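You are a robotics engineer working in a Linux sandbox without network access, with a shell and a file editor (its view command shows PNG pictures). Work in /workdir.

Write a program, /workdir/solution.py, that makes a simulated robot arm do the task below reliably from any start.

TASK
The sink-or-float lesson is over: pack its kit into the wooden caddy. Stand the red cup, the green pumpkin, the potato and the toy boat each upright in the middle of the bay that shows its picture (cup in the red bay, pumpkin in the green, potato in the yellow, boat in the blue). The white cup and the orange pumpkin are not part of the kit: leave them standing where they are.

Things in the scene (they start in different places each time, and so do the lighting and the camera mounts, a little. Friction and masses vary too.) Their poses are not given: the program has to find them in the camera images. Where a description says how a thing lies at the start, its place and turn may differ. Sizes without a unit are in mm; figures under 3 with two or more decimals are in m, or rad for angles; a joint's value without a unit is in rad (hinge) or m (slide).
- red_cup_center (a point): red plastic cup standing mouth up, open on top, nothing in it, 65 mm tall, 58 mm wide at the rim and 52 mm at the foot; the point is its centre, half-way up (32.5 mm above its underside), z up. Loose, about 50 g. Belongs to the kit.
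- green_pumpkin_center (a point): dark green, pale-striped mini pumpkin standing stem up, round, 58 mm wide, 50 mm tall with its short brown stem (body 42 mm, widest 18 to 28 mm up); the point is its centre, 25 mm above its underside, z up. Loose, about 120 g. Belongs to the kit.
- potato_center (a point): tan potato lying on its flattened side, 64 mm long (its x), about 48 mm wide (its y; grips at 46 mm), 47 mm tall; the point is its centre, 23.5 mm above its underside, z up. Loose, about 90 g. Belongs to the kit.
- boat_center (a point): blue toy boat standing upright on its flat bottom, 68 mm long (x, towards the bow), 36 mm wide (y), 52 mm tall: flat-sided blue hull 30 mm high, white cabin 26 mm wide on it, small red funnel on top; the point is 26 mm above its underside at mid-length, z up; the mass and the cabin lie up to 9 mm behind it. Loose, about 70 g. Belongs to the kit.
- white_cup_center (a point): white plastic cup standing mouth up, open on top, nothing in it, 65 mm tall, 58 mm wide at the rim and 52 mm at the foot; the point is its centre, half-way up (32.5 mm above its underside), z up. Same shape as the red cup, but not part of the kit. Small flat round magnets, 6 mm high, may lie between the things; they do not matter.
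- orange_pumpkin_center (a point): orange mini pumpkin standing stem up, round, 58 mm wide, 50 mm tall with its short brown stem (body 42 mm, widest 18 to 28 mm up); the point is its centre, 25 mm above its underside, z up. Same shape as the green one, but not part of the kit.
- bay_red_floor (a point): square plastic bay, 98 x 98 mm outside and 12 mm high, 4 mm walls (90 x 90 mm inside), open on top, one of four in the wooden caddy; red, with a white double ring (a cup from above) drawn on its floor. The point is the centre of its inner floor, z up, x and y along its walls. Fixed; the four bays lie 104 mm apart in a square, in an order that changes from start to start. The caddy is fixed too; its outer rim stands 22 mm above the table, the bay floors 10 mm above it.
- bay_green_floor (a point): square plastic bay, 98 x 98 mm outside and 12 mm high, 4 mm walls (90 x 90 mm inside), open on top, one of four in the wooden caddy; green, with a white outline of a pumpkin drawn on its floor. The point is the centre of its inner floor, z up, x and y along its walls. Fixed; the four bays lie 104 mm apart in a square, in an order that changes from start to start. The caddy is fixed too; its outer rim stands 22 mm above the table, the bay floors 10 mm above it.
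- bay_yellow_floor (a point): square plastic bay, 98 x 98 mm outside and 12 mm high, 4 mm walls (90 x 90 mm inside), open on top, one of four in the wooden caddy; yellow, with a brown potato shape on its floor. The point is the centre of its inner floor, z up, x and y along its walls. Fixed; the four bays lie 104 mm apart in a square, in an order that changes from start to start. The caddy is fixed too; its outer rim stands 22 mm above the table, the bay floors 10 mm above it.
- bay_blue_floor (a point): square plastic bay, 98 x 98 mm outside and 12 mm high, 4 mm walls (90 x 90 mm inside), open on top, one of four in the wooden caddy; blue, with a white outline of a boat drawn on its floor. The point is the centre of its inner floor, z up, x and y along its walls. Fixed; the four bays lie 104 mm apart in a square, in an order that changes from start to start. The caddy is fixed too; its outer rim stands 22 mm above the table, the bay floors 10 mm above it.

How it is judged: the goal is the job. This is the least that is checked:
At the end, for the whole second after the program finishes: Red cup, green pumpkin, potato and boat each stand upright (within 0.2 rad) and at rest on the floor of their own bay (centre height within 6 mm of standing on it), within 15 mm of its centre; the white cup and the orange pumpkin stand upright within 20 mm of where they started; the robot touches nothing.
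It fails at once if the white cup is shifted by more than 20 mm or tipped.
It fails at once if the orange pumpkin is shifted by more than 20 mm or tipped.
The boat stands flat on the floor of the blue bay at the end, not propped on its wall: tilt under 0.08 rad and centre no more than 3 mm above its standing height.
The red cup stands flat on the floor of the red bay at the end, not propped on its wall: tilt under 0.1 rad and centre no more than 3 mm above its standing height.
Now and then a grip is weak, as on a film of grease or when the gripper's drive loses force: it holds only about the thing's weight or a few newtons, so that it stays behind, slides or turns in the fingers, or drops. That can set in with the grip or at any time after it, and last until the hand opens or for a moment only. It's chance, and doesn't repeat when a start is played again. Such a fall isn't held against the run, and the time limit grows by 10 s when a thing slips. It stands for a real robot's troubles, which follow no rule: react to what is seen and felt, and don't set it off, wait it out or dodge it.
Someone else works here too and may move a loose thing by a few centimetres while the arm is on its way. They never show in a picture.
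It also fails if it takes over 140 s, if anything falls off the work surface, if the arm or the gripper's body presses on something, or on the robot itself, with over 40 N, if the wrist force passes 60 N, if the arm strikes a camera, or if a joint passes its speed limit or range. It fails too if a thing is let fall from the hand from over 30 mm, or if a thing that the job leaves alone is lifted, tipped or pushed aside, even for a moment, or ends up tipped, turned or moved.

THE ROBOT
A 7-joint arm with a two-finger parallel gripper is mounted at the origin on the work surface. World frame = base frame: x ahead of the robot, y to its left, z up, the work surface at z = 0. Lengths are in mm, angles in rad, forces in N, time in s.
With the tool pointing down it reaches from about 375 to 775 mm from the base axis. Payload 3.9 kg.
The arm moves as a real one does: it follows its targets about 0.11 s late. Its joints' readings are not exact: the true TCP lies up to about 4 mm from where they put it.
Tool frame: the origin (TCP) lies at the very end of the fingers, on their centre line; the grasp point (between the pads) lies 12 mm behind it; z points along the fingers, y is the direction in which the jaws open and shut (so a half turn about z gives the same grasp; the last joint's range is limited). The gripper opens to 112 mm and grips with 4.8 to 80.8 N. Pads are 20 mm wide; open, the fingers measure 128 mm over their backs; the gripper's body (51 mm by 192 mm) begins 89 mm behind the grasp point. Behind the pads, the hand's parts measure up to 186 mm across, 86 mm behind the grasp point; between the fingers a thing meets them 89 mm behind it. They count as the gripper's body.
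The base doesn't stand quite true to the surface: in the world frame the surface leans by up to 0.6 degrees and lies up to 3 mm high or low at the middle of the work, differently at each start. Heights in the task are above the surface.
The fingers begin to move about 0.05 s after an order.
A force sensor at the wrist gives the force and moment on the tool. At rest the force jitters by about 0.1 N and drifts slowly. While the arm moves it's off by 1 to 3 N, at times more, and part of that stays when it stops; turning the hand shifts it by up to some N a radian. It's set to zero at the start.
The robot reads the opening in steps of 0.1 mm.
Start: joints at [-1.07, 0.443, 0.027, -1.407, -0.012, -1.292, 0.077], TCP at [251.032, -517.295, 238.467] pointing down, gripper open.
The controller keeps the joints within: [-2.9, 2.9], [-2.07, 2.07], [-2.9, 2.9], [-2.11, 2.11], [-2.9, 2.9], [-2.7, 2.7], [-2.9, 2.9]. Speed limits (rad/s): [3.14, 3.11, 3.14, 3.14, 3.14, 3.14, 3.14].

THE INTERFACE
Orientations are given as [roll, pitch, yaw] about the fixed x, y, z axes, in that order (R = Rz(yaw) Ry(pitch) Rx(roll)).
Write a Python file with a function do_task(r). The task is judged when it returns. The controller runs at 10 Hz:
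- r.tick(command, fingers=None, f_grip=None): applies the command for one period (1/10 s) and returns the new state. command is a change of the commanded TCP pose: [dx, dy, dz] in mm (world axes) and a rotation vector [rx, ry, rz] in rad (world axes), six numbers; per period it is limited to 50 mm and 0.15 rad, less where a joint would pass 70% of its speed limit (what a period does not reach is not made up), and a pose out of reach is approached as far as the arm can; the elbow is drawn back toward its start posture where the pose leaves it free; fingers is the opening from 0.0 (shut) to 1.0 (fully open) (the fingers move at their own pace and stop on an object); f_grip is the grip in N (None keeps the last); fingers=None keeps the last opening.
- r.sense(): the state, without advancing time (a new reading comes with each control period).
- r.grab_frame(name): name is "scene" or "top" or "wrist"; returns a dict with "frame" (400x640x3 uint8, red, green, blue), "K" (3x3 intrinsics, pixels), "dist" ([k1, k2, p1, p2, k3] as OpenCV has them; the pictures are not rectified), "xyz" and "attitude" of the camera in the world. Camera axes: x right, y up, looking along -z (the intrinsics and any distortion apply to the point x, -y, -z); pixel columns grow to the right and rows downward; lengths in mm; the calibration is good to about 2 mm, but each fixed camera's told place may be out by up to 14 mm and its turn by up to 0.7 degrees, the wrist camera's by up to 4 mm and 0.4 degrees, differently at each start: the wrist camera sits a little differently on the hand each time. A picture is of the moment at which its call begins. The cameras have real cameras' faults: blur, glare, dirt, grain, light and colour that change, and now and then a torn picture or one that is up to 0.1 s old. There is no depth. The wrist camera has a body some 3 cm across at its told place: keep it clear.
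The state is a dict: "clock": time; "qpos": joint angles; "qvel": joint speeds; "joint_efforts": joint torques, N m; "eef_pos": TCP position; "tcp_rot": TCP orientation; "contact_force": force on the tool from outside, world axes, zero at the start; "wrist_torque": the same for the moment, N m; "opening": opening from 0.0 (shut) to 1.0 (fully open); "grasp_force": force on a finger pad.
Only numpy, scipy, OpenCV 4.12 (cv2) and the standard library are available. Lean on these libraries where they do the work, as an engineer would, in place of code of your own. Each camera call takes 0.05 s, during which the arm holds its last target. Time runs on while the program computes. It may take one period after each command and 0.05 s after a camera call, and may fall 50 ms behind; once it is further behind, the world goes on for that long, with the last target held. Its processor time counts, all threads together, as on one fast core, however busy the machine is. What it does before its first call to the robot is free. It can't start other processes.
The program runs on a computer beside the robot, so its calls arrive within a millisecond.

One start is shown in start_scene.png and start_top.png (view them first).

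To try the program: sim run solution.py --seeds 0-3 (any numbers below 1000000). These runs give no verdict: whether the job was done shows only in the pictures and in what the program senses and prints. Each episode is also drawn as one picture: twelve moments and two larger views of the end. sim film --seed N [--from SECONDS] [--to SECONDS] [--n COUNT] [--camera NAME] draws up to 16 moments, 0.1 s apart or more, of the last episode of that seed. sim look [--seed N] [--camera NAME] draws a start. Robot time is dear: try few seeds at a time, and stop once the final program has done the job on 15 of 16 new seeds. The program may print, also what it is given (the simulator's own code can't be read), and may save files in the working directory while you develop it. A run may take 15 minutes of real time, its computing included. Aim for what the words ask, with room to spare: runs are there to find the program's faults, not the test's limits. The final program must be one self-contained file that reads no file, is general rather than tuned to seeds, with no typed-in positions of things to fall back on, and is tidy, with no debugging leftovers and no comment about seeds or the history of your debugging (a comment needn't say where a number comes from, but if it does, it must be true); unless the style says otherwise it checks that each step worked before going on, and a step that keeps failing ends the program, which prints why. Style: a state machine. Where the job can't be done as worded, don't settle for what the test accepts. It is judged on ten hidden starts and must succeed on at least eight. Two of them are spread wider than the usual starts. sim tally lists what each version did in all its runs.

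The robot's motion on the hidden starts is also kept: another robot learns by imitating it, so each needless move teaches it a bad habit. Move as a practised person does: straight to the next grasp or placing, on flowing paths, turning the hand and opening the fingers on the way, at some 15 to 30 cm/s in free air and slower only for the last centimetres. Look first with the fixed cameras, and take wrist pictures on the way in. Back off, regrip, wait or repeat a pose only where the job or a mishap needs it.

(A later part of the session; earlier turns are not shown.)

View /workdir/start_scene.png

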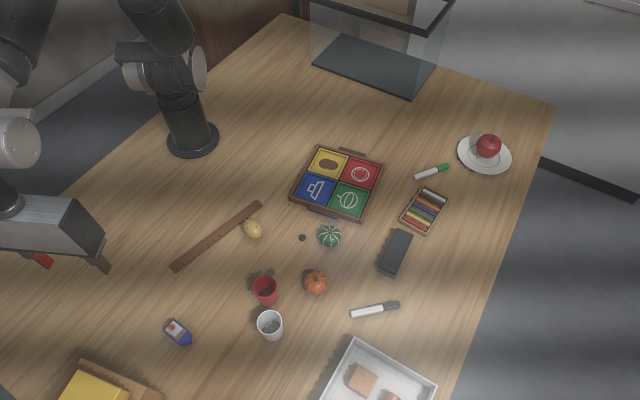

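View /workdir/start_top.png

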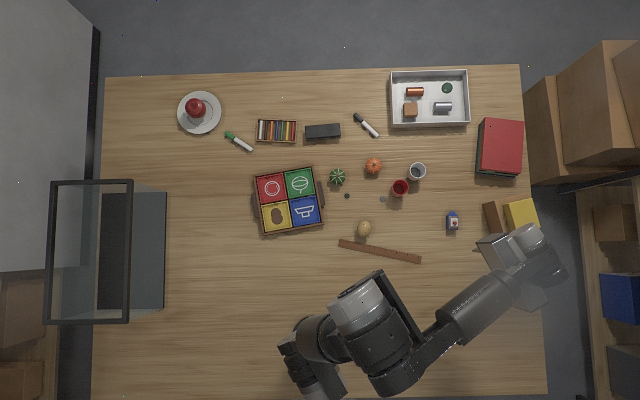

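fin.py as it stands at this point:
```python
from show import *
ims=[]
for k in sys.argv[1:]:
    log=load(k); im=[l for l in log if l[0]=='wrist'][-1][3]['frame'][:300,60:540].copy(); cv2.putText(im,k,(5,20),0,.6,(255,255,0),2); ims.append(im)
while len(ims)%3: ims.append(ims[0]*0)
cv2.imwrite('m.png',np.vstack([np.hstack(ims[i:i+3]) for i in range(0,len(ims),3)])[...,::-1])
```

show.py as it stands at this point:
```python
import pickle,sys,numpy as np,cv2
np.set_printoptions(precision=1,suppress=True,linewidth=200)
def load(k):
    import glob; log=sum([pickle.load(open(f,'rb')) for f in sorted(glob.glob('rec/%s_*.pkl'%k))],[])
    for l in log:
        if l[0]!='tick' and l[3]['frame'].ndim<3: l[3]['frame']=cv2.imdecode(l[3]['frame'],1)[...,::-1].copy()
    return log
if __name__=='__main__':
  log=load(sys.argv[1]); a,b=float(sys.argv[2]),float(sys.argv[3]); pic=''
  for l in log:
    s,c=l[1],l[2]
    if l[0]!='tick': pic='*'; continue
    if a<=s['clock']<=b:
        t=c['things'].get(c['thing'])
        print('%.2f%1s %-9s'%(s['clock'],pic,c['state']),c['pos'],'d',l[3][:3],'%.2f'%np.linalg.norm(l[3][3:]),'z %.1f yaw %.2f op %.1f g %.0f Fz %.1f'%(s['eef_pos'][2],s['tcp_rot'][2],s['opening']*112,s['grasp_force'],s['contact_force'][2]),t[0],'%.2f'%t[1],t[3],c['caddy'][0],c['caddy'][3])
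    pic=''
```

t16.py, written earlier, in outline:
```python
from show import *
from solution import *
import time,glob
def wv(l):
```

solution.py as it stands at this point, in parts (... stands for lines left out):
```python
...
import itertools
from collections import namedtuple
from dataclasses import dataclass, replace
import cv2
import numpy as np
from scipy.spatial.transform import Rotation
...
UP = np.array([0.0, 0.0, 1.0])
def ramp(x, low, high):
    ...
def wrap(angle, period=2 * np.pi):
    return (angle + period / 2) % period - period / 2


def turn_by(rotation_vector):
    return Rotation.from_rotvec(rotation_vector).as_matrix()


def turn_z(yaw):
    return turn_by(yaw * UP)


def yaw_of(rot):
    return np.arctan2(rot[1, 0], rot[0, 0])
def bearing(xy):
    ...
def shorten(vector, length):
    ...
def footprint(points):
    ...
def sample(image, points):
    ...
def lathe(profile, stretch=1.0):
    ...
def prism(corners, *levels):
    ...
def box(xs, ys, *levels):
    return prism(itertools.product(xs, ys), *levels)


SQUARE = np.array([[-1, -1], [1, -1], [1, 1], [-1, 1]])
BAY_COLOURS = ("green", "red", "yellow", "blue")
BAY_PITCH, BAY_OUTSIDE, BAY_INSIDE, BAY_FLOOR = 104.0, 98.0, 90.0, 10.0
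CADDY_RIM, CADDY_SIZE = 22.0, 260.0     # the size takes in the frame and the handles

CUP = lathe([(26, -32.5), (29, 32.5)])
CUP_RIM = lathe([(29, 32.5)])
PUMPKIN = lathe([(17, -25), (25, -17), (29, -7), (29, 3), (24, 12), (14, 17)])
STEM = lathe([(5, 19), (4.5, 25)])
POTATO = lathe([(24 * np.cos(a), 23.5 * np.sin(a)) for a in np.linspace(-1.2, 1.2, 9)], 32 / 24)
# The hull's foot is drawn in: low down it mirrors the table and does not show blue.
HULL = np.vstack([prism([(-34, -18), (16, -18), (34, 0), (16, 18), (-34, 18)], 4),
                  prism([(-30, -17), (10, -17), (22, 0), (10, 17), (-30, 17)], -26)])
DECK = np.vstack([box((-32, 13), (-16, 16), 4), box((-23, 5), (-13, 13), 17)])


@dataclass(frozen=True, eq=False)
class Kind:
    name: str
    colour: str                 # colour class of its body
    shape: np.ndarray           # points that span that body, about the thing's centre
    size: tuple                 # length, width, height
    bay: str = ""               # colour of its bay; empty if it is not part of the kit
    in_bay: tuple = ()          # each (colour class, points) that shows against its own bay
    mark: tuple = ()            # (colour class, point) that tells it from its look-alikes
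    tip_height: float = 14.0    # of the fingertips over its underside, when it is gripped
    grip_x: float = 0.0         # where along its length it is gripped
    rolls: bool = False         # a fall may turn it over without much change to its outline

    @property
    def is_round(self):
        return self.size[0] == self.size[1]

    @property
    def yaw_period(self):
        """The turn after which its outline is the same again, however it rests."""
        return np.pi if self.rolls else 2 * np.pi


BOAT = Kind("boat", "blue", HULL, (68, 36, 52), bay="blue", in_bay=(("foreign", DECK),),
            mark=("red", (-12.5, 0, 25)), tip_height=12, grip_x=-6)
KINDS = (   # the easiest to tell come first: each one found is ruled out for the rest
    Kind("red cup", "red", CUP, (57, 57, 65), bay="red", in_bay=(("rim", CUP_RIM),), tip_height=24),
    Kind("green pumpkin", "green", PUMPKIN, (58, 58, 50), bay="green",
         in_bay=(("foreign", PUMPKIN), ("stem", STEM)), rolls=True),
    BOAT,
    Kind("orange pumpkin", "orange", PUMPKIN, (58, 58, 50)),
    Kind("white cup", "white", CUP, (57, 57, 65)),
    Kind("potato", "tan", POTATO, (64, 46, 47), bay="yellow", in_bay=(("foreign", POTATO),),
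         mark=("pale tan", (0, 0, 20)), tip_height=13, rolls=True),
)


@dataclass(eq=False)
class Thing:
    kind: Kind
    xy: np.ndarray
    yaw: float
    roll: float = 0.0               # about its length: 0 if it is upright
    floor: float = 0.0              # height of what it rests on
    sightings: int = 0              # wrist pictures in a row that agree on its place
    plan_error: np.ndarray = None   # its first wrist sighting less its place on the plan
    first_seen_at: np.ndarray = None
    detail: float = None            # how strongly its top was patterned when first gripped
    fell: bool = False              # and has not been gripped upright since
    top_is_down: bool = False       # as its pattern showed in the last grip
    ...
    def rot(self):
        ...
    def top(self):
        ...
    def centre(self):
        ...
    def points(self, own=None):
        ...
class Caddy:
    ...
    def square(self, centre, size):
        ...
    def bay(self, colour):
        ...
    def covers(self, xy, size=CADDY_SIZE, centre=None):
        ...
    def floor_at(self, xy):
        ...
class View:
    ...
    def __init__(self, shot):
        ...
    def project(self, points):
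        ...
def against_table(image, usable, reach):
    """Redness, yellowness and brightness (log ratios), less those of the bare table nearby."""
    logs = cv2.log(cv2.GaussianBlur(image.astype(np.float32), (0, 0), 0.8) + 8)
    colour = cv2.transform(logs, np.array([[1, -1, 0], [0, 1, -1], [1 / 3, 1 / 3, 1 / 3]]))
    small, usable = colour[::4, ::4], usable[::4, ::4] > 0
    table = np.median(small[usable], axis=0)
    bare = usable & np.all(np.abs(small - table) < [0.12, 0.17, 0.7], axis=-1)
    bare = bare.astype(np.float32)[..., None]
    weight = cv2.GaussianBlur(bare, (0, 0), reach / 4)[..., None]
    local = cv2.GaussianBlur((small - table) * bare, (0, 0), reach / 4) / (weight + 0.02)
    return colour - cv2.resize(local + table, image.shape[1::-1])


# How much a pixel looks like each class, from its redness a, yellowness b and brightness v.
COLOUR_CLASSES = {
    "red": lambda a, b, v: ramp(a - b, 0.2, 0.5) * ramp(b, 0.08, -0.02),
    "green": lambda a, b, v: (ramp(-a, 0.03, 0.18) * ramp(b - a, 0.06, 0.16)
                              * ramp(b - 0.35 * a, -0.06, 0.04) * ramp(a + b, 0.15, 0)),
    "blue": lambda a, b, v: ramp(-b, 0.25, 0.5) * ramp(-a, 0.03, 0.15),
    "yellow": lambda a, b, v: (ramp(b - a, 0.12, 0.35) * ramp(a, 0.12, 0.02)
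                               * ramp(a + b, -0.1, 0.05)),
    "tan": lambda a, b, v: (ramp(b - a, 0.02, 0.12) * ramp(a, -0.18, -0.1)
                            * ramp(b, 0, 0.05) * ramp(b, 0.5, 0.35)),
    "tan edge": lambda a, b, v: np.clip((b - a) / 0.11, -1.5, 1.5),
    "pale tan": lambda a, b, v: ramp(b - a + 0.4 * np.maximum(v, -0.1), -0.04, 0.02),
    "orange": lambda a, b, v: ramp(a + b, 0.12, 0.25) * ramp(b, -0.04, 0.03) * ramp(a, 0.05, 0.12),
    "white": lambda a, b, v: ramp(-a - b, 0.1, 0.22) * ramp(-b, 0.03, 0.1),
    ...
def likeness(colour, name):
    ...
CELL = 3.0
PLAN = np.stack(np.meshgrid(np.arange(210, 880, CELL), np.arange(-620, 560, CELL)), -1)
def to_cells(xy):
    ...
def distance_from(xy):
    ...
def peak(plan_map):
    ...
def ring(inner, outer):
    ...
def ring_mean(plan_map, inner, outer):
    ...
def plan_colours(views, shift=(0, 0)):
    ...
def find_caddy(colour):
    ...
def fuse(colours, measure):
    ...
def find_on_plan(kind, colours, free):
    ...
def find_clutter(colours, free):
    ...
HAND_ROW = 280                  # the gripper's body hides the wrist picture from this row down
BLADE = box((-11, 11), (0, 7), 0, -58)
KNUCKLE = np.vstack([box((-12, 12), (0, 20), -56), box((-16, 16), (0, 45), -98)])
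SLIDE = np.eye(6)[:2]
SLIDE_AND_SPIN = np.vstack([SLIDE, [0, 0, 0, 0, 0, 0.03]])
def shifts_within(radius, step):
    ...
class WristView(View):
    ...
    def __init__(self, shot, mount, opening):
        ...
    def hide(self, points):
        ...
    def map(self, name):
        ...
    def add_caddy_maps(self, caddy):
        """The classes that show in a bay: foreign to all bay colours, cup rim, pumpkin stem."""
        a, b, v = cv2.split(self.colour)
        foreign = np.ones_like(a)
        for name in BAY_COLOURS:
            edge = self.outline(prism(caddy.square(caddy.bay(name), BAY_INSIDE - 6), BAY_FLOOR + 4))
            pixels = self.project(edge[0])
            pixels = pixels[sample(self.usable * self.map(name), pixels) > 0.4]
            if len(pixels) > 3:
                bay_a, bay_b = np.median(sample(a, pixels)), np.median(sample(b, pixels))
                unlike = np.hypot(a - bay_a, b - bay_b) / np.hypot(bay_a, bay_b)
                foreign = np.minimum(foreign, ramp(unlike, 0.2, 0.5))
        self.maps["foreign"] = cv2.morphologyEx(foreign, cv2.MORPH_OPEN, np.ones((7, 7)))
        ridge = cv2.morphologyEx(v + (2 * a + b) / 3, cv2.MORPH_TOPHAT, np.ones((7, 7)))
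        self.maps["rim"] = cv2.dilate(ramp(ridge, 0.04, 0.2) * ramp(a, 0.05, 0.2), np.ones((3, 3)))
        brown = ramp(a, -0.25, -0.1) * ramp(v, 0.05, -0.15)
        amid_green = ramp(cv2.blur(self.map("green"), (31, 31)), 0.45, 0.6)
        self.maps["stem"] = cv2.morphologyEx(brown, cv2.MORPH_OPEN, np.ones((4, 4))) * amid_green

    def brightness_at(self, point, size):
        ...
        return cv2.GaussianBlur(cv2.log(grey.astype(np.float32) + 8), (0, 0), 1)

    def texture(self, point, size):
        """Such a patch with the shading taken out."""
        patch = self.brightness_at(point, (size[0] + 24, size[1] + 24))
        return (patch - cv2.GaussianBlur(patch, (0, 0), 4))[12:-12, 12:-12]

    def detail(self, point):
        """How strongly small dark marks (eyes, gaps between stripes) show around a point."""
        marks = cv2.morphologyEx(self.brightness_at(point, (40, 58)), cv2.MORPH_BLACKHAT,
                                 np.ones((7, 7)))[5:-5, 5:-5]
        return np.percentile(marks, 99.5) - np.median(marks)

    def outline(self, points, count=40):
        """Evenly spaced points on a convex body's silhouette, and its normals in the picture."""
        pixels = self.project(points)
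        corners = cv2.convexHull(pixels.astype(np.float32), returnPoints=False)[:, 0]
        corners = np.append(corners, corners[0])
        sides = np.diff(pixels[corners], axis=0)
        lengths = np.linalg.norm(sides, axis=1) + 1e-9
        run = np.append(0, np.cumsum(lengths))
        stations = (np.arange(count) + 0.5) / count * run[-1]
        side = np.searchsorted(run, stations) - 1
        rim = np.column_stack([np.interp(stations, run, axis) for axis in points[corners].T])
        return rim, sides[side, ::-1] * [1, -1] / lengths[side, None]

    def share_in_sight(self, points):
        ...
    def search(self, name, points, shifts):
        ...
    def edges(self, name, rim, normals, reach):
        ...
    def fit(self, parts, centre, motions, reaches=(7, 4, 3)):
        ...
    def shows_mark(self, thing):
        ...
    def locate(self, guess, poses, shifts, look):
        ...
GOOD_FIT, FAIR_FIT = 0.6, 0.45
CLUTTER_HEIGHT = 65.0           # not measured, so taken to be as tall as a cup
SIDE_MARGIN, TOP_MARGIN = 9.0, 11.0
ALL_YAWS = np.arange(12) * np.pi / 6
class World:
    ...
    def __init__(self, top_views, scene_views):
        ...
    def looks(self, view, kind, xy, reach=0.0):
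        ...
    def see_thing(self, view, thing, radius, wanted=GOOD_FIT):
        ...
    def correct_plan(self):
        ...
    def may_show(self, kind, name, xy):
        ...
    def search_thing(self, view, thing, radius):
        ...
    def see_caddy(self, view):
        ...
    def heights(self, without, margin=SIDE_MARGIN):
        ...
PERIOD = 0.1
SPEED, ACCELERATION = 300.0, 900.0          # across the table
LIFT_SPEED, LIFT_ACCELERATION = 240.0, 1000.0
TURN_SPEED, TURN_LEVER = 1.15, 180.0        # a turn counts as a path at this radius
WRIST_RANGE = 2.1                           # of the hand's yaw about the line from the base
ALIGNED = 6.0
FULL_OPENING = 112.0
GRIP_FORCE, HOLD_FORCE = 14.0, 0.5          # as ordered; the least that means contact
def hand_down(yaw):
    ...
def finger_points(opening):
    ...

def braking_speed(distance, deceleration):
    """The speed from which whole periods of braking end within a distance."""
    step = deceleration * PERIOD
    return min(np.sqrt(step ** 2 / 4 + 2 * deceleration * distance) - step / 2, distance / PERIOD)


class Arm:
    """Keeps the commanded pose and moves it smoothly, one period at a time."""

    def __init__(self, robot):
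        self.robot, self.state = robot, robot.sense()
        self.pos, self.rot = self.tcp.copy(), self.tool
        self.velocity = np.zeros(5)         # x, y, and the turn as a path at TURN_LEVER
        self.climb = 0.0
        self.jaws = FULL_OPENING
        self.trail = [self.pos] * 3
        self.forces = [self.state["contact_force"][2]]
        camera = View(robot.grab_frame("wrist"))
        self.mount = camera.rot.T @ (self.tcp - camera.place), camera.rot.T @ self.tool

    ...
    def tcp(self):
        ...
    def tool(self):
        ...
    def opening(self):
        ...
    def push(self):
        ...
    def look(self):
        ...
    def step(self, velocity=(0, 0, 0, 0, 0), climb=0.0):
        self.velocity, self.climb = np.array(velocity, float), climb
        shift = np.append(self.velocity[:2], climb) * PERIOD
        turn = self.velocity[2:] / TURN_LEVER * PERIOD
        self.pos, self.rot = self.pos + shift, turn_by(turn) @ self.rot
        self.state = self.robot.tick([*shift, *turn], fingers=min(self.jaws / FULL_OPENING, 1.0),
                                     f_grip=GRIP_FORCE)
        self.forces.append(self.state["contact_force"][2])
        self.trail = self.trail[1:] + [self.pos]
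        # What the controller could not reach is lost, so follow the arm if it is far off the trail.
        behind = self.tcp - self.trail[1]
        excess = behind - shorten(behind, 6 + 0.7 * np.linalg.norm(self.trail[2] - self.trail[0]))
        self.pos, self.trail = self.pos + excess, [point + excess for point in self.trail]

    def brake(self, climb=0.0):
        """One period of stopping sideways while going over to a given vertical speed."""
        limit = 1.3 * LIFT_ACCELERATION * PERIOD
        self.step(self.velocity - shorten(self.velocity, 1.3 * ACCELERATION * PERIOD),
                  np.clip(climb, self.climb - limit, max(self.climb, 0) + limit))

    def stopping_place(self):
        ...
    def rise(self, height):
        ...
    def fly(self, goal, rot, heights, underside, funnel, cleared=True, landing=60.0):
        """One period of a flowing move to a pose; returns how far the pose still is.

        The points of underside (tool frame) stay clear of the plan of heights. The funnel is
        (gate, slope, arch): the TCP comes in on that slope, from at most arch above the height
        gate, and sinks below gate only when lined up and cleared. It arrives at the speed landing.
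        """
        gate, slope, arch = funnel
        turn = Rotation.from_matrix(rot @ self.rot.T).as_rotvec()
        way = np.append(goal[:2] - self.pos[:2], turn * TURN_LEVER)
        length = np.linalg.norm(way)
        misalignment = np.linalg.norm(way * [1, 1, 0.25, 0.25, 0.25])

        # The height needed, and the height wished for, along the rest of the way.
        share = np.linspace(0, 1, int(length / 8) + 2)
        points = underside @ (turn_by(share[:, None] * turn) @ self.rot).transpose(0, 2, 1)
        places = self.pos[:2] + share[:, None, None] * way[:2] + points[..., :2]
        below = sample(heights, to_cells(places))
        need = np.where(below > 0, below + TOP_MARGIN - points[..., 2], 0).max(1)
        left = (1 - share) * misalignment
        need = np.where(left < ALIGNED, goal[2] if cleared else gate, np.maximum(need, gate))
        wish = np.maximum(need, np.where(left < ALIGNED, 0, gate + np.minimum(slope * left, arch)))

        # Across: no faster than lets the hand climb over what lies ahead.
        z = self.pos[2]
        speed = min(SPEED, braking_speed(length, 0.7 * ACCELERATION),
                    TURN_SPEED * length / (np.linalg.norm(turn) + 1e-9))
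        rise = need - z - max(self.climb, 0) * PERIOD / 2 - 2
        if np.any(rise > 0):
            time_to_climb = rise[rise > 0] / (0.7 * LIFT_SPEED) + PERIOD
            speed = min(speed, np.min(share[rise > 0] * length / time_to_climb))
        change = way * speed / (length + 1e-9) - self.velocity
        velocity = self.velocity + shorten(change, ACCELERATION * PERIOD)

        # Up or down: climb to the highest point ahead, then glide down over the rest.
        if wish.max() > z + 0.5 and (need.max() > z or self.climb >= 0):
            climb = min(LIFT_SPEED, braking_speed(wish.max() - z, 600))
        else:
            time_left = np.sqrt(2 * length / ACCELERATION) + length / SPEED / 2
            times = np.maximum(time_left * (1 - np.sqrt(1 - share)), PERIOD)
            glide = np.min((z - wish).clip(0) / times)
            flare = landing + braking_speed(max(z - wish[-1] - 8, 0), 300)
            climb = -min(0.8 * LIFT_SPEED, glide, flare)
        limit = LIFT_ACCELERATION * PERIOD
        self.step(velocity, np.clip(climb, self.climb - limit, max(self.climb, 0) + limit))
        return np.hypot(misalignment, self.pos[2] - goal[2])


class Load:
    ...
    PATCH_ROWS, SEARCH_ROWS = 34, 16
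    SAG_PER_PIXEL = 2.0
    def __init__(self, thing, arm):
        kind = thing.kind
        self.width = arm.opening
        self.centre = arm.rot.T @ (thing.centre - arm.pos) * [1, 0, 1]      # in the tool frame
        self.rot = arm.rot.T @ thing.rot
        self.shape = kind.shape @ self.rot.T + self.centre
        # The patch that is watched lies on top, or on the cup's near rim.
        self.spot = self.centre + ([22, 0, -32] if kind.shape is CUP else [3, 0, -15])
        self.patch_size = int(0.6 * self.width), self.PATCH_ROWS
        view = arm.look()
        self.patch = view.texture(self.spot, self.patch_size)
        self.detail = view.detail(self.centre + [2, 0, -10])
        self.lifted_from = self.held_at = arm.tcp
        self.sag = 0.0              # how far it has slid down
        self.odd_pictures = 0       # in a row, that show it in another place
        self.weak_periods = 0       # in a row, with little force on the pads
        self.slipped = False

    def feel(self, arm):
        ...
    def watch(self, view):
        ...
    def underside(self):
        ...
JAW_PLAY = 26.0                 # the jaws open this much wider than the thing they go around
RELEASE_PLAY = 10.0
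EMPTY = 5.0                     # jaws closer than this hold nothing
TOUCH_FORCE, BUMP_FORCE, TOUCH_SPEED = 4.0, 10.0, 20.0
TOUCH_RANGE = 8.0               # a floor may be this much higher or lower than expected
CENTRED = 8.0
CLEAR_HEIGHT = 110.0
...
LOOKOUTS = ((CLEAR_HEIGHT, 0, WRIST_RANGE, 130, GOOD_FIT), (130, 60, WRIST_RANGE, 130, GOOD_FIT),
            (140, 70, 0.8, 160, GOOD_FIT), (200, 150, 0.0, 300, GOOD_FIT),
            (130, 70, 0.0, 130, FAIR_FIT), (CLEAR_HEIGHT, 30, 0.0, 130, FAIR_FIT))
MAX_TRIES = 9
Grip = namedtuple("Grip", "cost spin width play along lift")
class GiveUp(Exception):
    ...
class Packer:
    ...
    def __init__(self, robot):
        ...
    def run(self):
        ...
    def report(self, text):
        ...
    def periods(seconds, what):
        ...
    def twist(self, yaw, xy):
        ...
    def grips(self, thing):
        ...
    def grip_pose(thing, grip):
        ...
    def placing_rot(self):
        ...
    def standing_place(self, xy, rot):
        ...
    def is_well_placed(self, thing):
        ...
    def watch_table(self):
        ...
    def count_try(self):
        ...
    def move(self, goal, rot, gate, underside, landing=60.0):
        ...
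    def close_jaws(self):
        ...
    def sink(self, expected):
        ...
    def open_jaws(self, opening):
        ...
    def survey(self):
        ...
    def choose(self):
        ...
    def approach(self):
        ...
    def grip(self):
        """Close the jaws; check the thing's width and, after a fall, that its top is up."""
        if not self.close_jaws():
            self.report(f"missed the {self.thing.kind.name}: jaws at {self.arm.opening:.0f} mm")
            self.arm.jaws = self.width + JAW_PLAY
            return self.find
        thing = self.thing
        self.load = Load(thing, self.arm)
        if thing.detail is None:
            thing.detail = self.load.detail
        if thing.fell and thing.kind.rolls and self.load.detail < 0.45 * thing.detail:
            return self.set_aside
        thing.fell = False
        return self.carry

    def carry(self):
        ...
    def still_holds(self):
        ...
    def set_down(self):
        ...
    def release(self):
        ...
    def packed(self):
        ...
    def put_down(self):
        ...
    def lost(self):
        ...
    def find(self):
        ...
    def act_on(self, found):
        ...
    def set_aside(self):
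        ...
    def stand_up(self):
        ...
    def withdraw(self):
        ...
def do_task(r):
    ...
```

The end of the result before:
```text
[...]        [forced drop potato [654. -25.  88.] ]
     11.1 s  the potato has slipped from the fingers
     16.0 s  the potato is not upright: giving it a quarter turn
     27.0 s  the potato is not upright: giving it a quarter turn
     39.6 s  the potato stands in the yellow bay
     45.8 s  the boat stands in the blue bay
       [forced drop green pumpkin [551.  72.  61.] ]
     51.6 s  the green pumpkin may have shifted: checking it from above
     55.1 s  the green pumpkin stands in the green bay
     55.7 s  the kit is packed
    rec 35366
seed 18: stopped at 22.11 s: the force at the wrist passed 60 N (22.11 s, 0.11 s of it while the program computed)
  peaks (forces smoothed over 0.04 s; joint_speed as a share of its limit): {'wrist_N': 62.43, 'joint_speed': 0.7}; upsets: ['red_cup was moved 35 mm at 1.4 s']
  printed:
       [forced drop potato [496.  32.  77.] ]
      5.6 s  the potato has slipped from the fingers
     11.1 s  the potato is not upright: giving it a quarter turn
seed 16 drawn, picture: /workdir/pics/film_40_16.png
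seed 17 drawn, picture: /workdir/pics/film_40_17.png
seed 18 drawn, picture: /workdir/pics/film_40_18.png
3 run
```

```bash
cd /workdir; ls -t rec | head -30 | cut -c1-5 | uniq; python3 fin.py 33054 35366; python3 show.py 35366 50.5 52| cut -c1-120; sim film --seed 18 --from 9 --to 22.1 --n 16
```

View /workdir/m.png

View /workdir/pics/film_40_18.png

```text
35366
33054
33081
34684
33262
50.59* carry     [551.8  99.7  59. ] d [-1.2 28.4 -0. ] 0.00 z 60.9 yaw -0.08 op 57.2 g 14 Fz -1.2 [ 567.4 -192.3] -1.25
50.69  carry     [550.8 121.9  59. ] d [-1.  22.1 -0. ] 0.00 z 62.8 yaw -0.08 op 59.3 g 0 Fz 1.3 [ 567.4 -192.3] -1.25 7
50.79  carry     [550.4 132.3  59. ] d [-0.5 10.4  0. ] 0.00 z 64.5 yaw -0.08 op 60.9 g 0 Fz 0.4 [ 567.4 -192.3] -1.25 7
50.89  carry     [550.4 132.3  59. ] d [0. 0. 0.] 0.00 z 64.0 yaw -0.08 op 58.4 g 1 Fz 2.1 [ 567.4 -192.3] -1.25 7 [605.
51.04* carry     [549.7 141.3  51.2] d [-0.6  9.  -7.8] 0.00 z 63.7 yaw -0.08 op 41.6 g 16 Fz 32.9 [ 567.4 -192.3] -1.25
51.14  carry     [549.7 141.3  56.2] d [0. 0. 5.] 0.00 z 61.8 yaw -0.08 op 30.9 g 21 Fz 29.7 [ 567.4 -192.3] -1.25 7 [60
51.24  carry     [549.7 141.3  61.2] d [0. 0. 5.] 0.00 z 61.8 yaw -0.07 op 30.8 g 20 Fz 28.3 [ 567.4 -192.3] -1.25 7 [60
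51.34  release   [549.7 141.3  61.8] d [0.  0.  0.6] 0.00 z 61.9 yaw -0.07 op 33.5 g 2 Fz 4.4 [ 567.4 -192.3] -1.25 7 [6
51.44  release   [549.7 141.3  61.8] d [0. 0. 0.] 0.00 z 61.8 yaw -0.07 op 44.2 g 0 Fz -0.3 [ 567.4 -192.3] -1.25 7 [604
51.54  release   [549.7 141.3  61.8] d [0. 0. 0.] 0.00 z 61.7 yaw -0.07 op 56.5 g 0 Fz 0.3 [ 567.4 -192.3] -1.25 7 [604.
51.64  release   [549.7 141.3  61.8] d [0. 0. 0.] 0.00 z 61.7 yaw -0.07 op 66.1 g 0 Fz 0.1 [ 567.4 -192.3] -1.25 7 [604.
51.84* find      [549.7 141.3  74.8] d [ 0.  0. 13.] 0.00 z 62.5 yaw -0.07 op 70.7 g 0 Fz -1.3 [549.7 141.3] -1.25 7 [60
51.94  find      [549.7 141.3  92.6] d [ 0.   0.  17.8] 0.00 z 73.1 yaw -0.07 op 80.7 g 0 Fz -0.7 [549.7 141.3] -1.25 7 
picture: /workdir/pics/part_1_18.png
```

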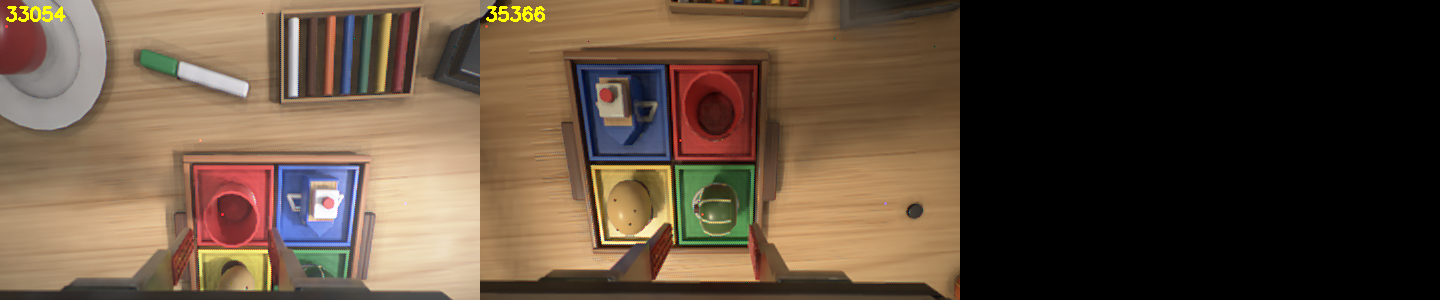

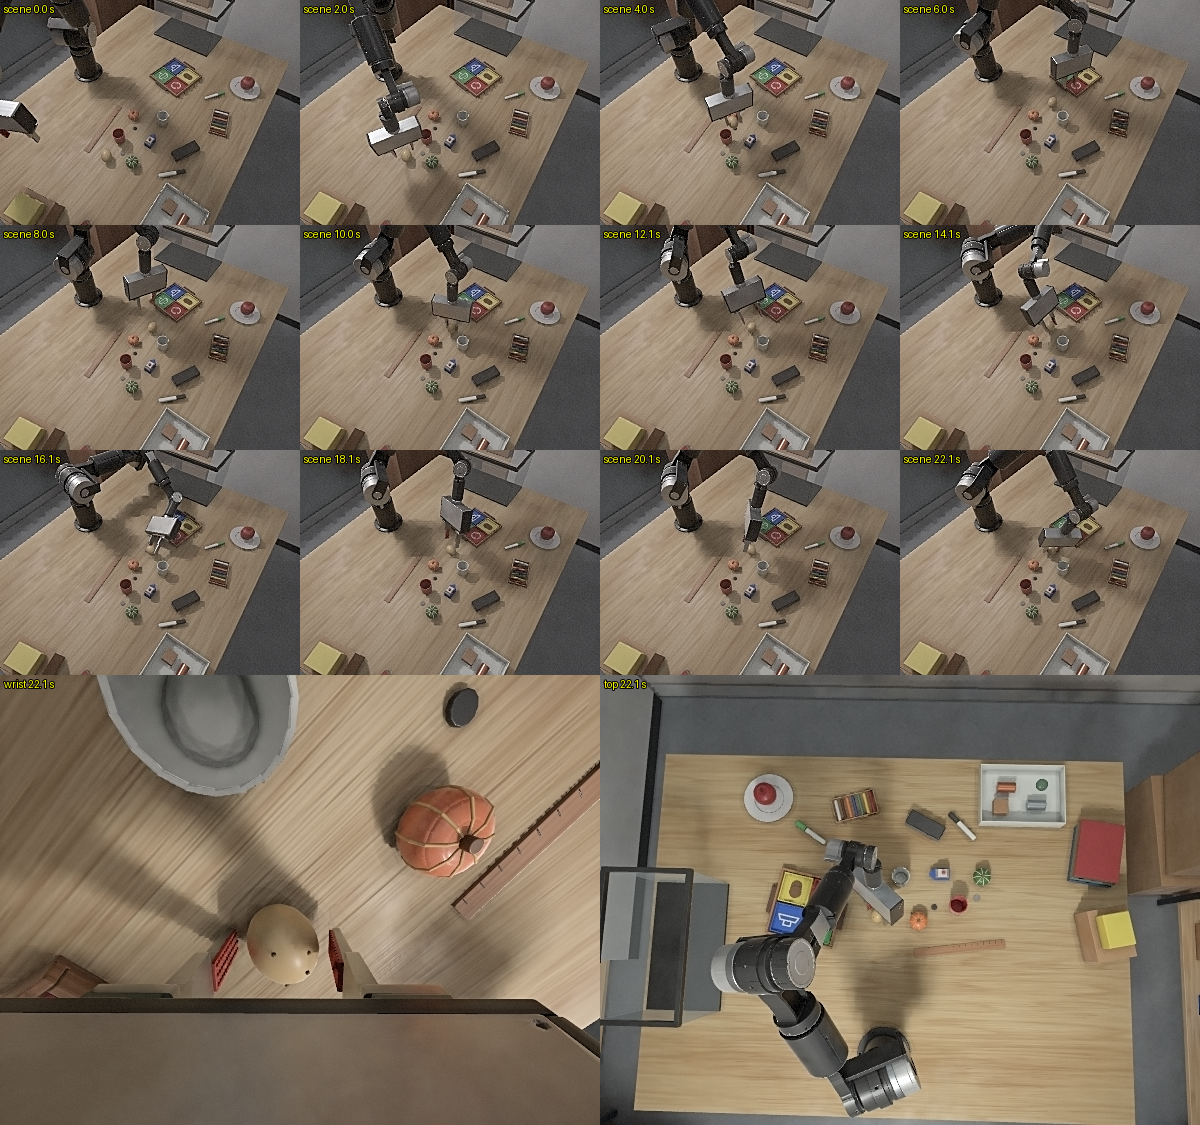

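```bash
cd /workdir; python3 - <<'E'
s=open('solution.py').read()
def R(a,b):
    global s
    assert s.count(a)==1,a
    s=s.replace(a,b)
def B(a,b,new):
    global s
    i=s.index(a); j=s.index(b,i); s=s[:i]+new+s[j:]
B("        self.trail = self.trail[1:] + [self.pos]","    def brake(",'''        self.trail = self.trail[1:] + [(self.pos, self.rot)]
        self.follow_arm()

    def follow_arm(self):
        """What the controller could not reach is lost: take over any gap that lag doesn't explain."""
        (pos0, rot0), (pos1, rot1), (pos2, rot2) = self.trail
        shift = unexplained(self.tcp - pos1, pos2 - pos0, 8.0)
        turn = turn_by(unexplained(turn_between(rot1, self.tool), turn_between(rot0, rot2), 0.04))
        self.trail = [(pos + shift, turn @ rot) for pos, rot in self.trail]
        self.pos, self.rot = self.trail[-1]

''')
R("self.trail = [self.pos] * 3","self.trail = [(self.pos, self.rot)] * 3")
R('''class Arm:''','''def unexplained(gap, travel, tolerance):
    """What is left of a gap after allowing for lag along the recent travel; zero if it is small."""
    rest = gap - travel * np.clip(gap @ travel / (travel @ travel + 1e-12), -0.5, 0.5)
    return rest * (np.linalg.norm(rest) > tolerance + 0.1 * np.linalg.norm(travel))


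class Arm:''')
R('''def turn_z(yaw):''','''def turn_between(start, end):
    return Rotation.from_matrix(end @ start.T).as_rotvec()


def turn_z(yaw):''')
R("turn = Rotation.from_matrix(rot @ self.rot.T).as_rotvec()","turn = turn_between(self.rot, rot)")
R("TURN_SPEED * length / (np.linalg.norm(turn) + 1e-9))","TURN_SPEED * length / (np.linalg.norm(turn * [1.6, 1.6, 1]) + 1e-9))")
R('''        brown = ramp(a, -0.25, -0.1) * ramp(v, 0.05, -0.15)
        amid_green = ramp(cv2.blur(self.map("green"), (31, 31)), 0.45, 0.6)
        self.maps["stem"] = cv2.morphologyEx(brown, cv2.MORPH_OPEN, np.ones((4, 4))) * amid_green
''','''        self.maps["stem"] = self.stem_map()

    def stem_map(self):
        amid_green = ramp(cv2.blur(self.map("green"), (31, 31)), 0.45, 0.6)
        return cv2.morphologyEx(self.map("dull"), cv2.MORPH_OPEN, np.ones((4, 4))) * amid_green
''')
R('''    "white": lambda''','''    "dull": lambda a, b, v: ramp(a, -0.25, -0.1) * ramp(v, 0.05, -0.15),
    "white": lambda''')
B("    def detail(self, point)","    def outline(",'''    def top_showing(self, kind, centre):
        """How clearly a held thing shows its top: the pumpkin's stem, or the potato's dark eyes."""
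        if kind.shape is PUMPKIN:
            top = self.tcp + self.tool @ centre + STEM.mean(0) + shifts_within(10, 1)
            return sample(self.stem_map(), self.project(top)).mean()
        patch = self.brightness_at(centre + [2, 0, -10], (40, 58))
        marks = cv2.morphologyEx(patch, cv2.MORPH_BLACKHAT, np.ones((7, 7)))[5:-5, 5:-5]
        return np.percentile(marks, 99.5) - np.median(marks)

''')
R("self.detail = view.detail(self.centre + [2, 0, -10])","self.top_showing = view.top_showing(kind, self.centre)")
R("    detail: float = None            # how strongly its top was patterned when first gripped","    top_showing: float = None       # how clearly its top showed when it was first gripped")
R("as its pattern showed in the last grip","it did not show in the last grip")
R('''        if thing.detail is None:
            thing.detail = self.load.detail
        if thing.fell and thing.kind.rolls and self.load.detail < 0.45 * thing.detail:''','''        if thing.top_showing is None:
            thing.top_showing = self.load.top_showing
        if thing.fell and thing.kind.rolls and self.load.top_showing < 0.4 * thing.top_showing:''')
open('solution.py','w').write(s)
E
cat > t22.py <<'E'
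from t16 import *
for k in KEYS:
    log=load(k); T=[l for l in log if l[0]=='tick' and 'pos' in l[2]]; mx=[0,0]
    P=[l[2]['pos'] for l in T]; Rs=[Rotation.from_euler('xyz',T[0][1]['tcp_rot']).as_matrix()]
    for l in T: Rs.append(turn_by(l[3][3:])@Rs[-1])
    Rs=Rs[1:]; R0=Rs[0]
    for i in range(2,len(T)):
        s=T[i][1]; tool=Rotation.from_euler('xyz',s['tcp_rot']).as_matrix()
        for j,(g,tr) in enumerate([(s['eef_pos']-P[i-1],P[i]-P[i-2]),(turn_between(Rs[i-1],tool),turn_between(Rs[i-2],Rs[i]))]):
            rest=g-tr*np.clip(g@tr/(tr@tr+1e-12),-.5,.5); mx[j]=max(mx[j],np.linalg.norm(rest)-.1*np.linalg.norm(tr))
    print(k,'%.1f %.3f'%tuple(mx),['%.2f'%wv(l).top_showing(KN['green pumpkin'],np.array([0,0,-11.])) for l in log if l[0]=='wrist' and l[2].get('thing')=='green pumpkin' and l[2]['state']=='grip'])
E
python3 t22.py
```

```text
30746 2.5 0.014 []
32044 3.8 0.016 ['0.33']
32953 2.4 0.016 ['0.35']
33013 3.4 0.015 []
33054 4.3 0.016 ['0.42', '0.35']
33081 6.8 0.016 ['0.33']
33262 2.5 0.017 ['0.38']
33514 4.1 0.015 []
33569 3.6 0.015 []
34684 3.3 0.020 ['0.40', '0.40']
34826 2.7 0.016 []
35366 9.4 0.014 ['0.36', '0.00']
36001 2.6 0.015 []
36574 2.6 0.019 ['0.14']
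36691 4.9 0.015 []
37038 4.6 0.015 ['0.31']
```

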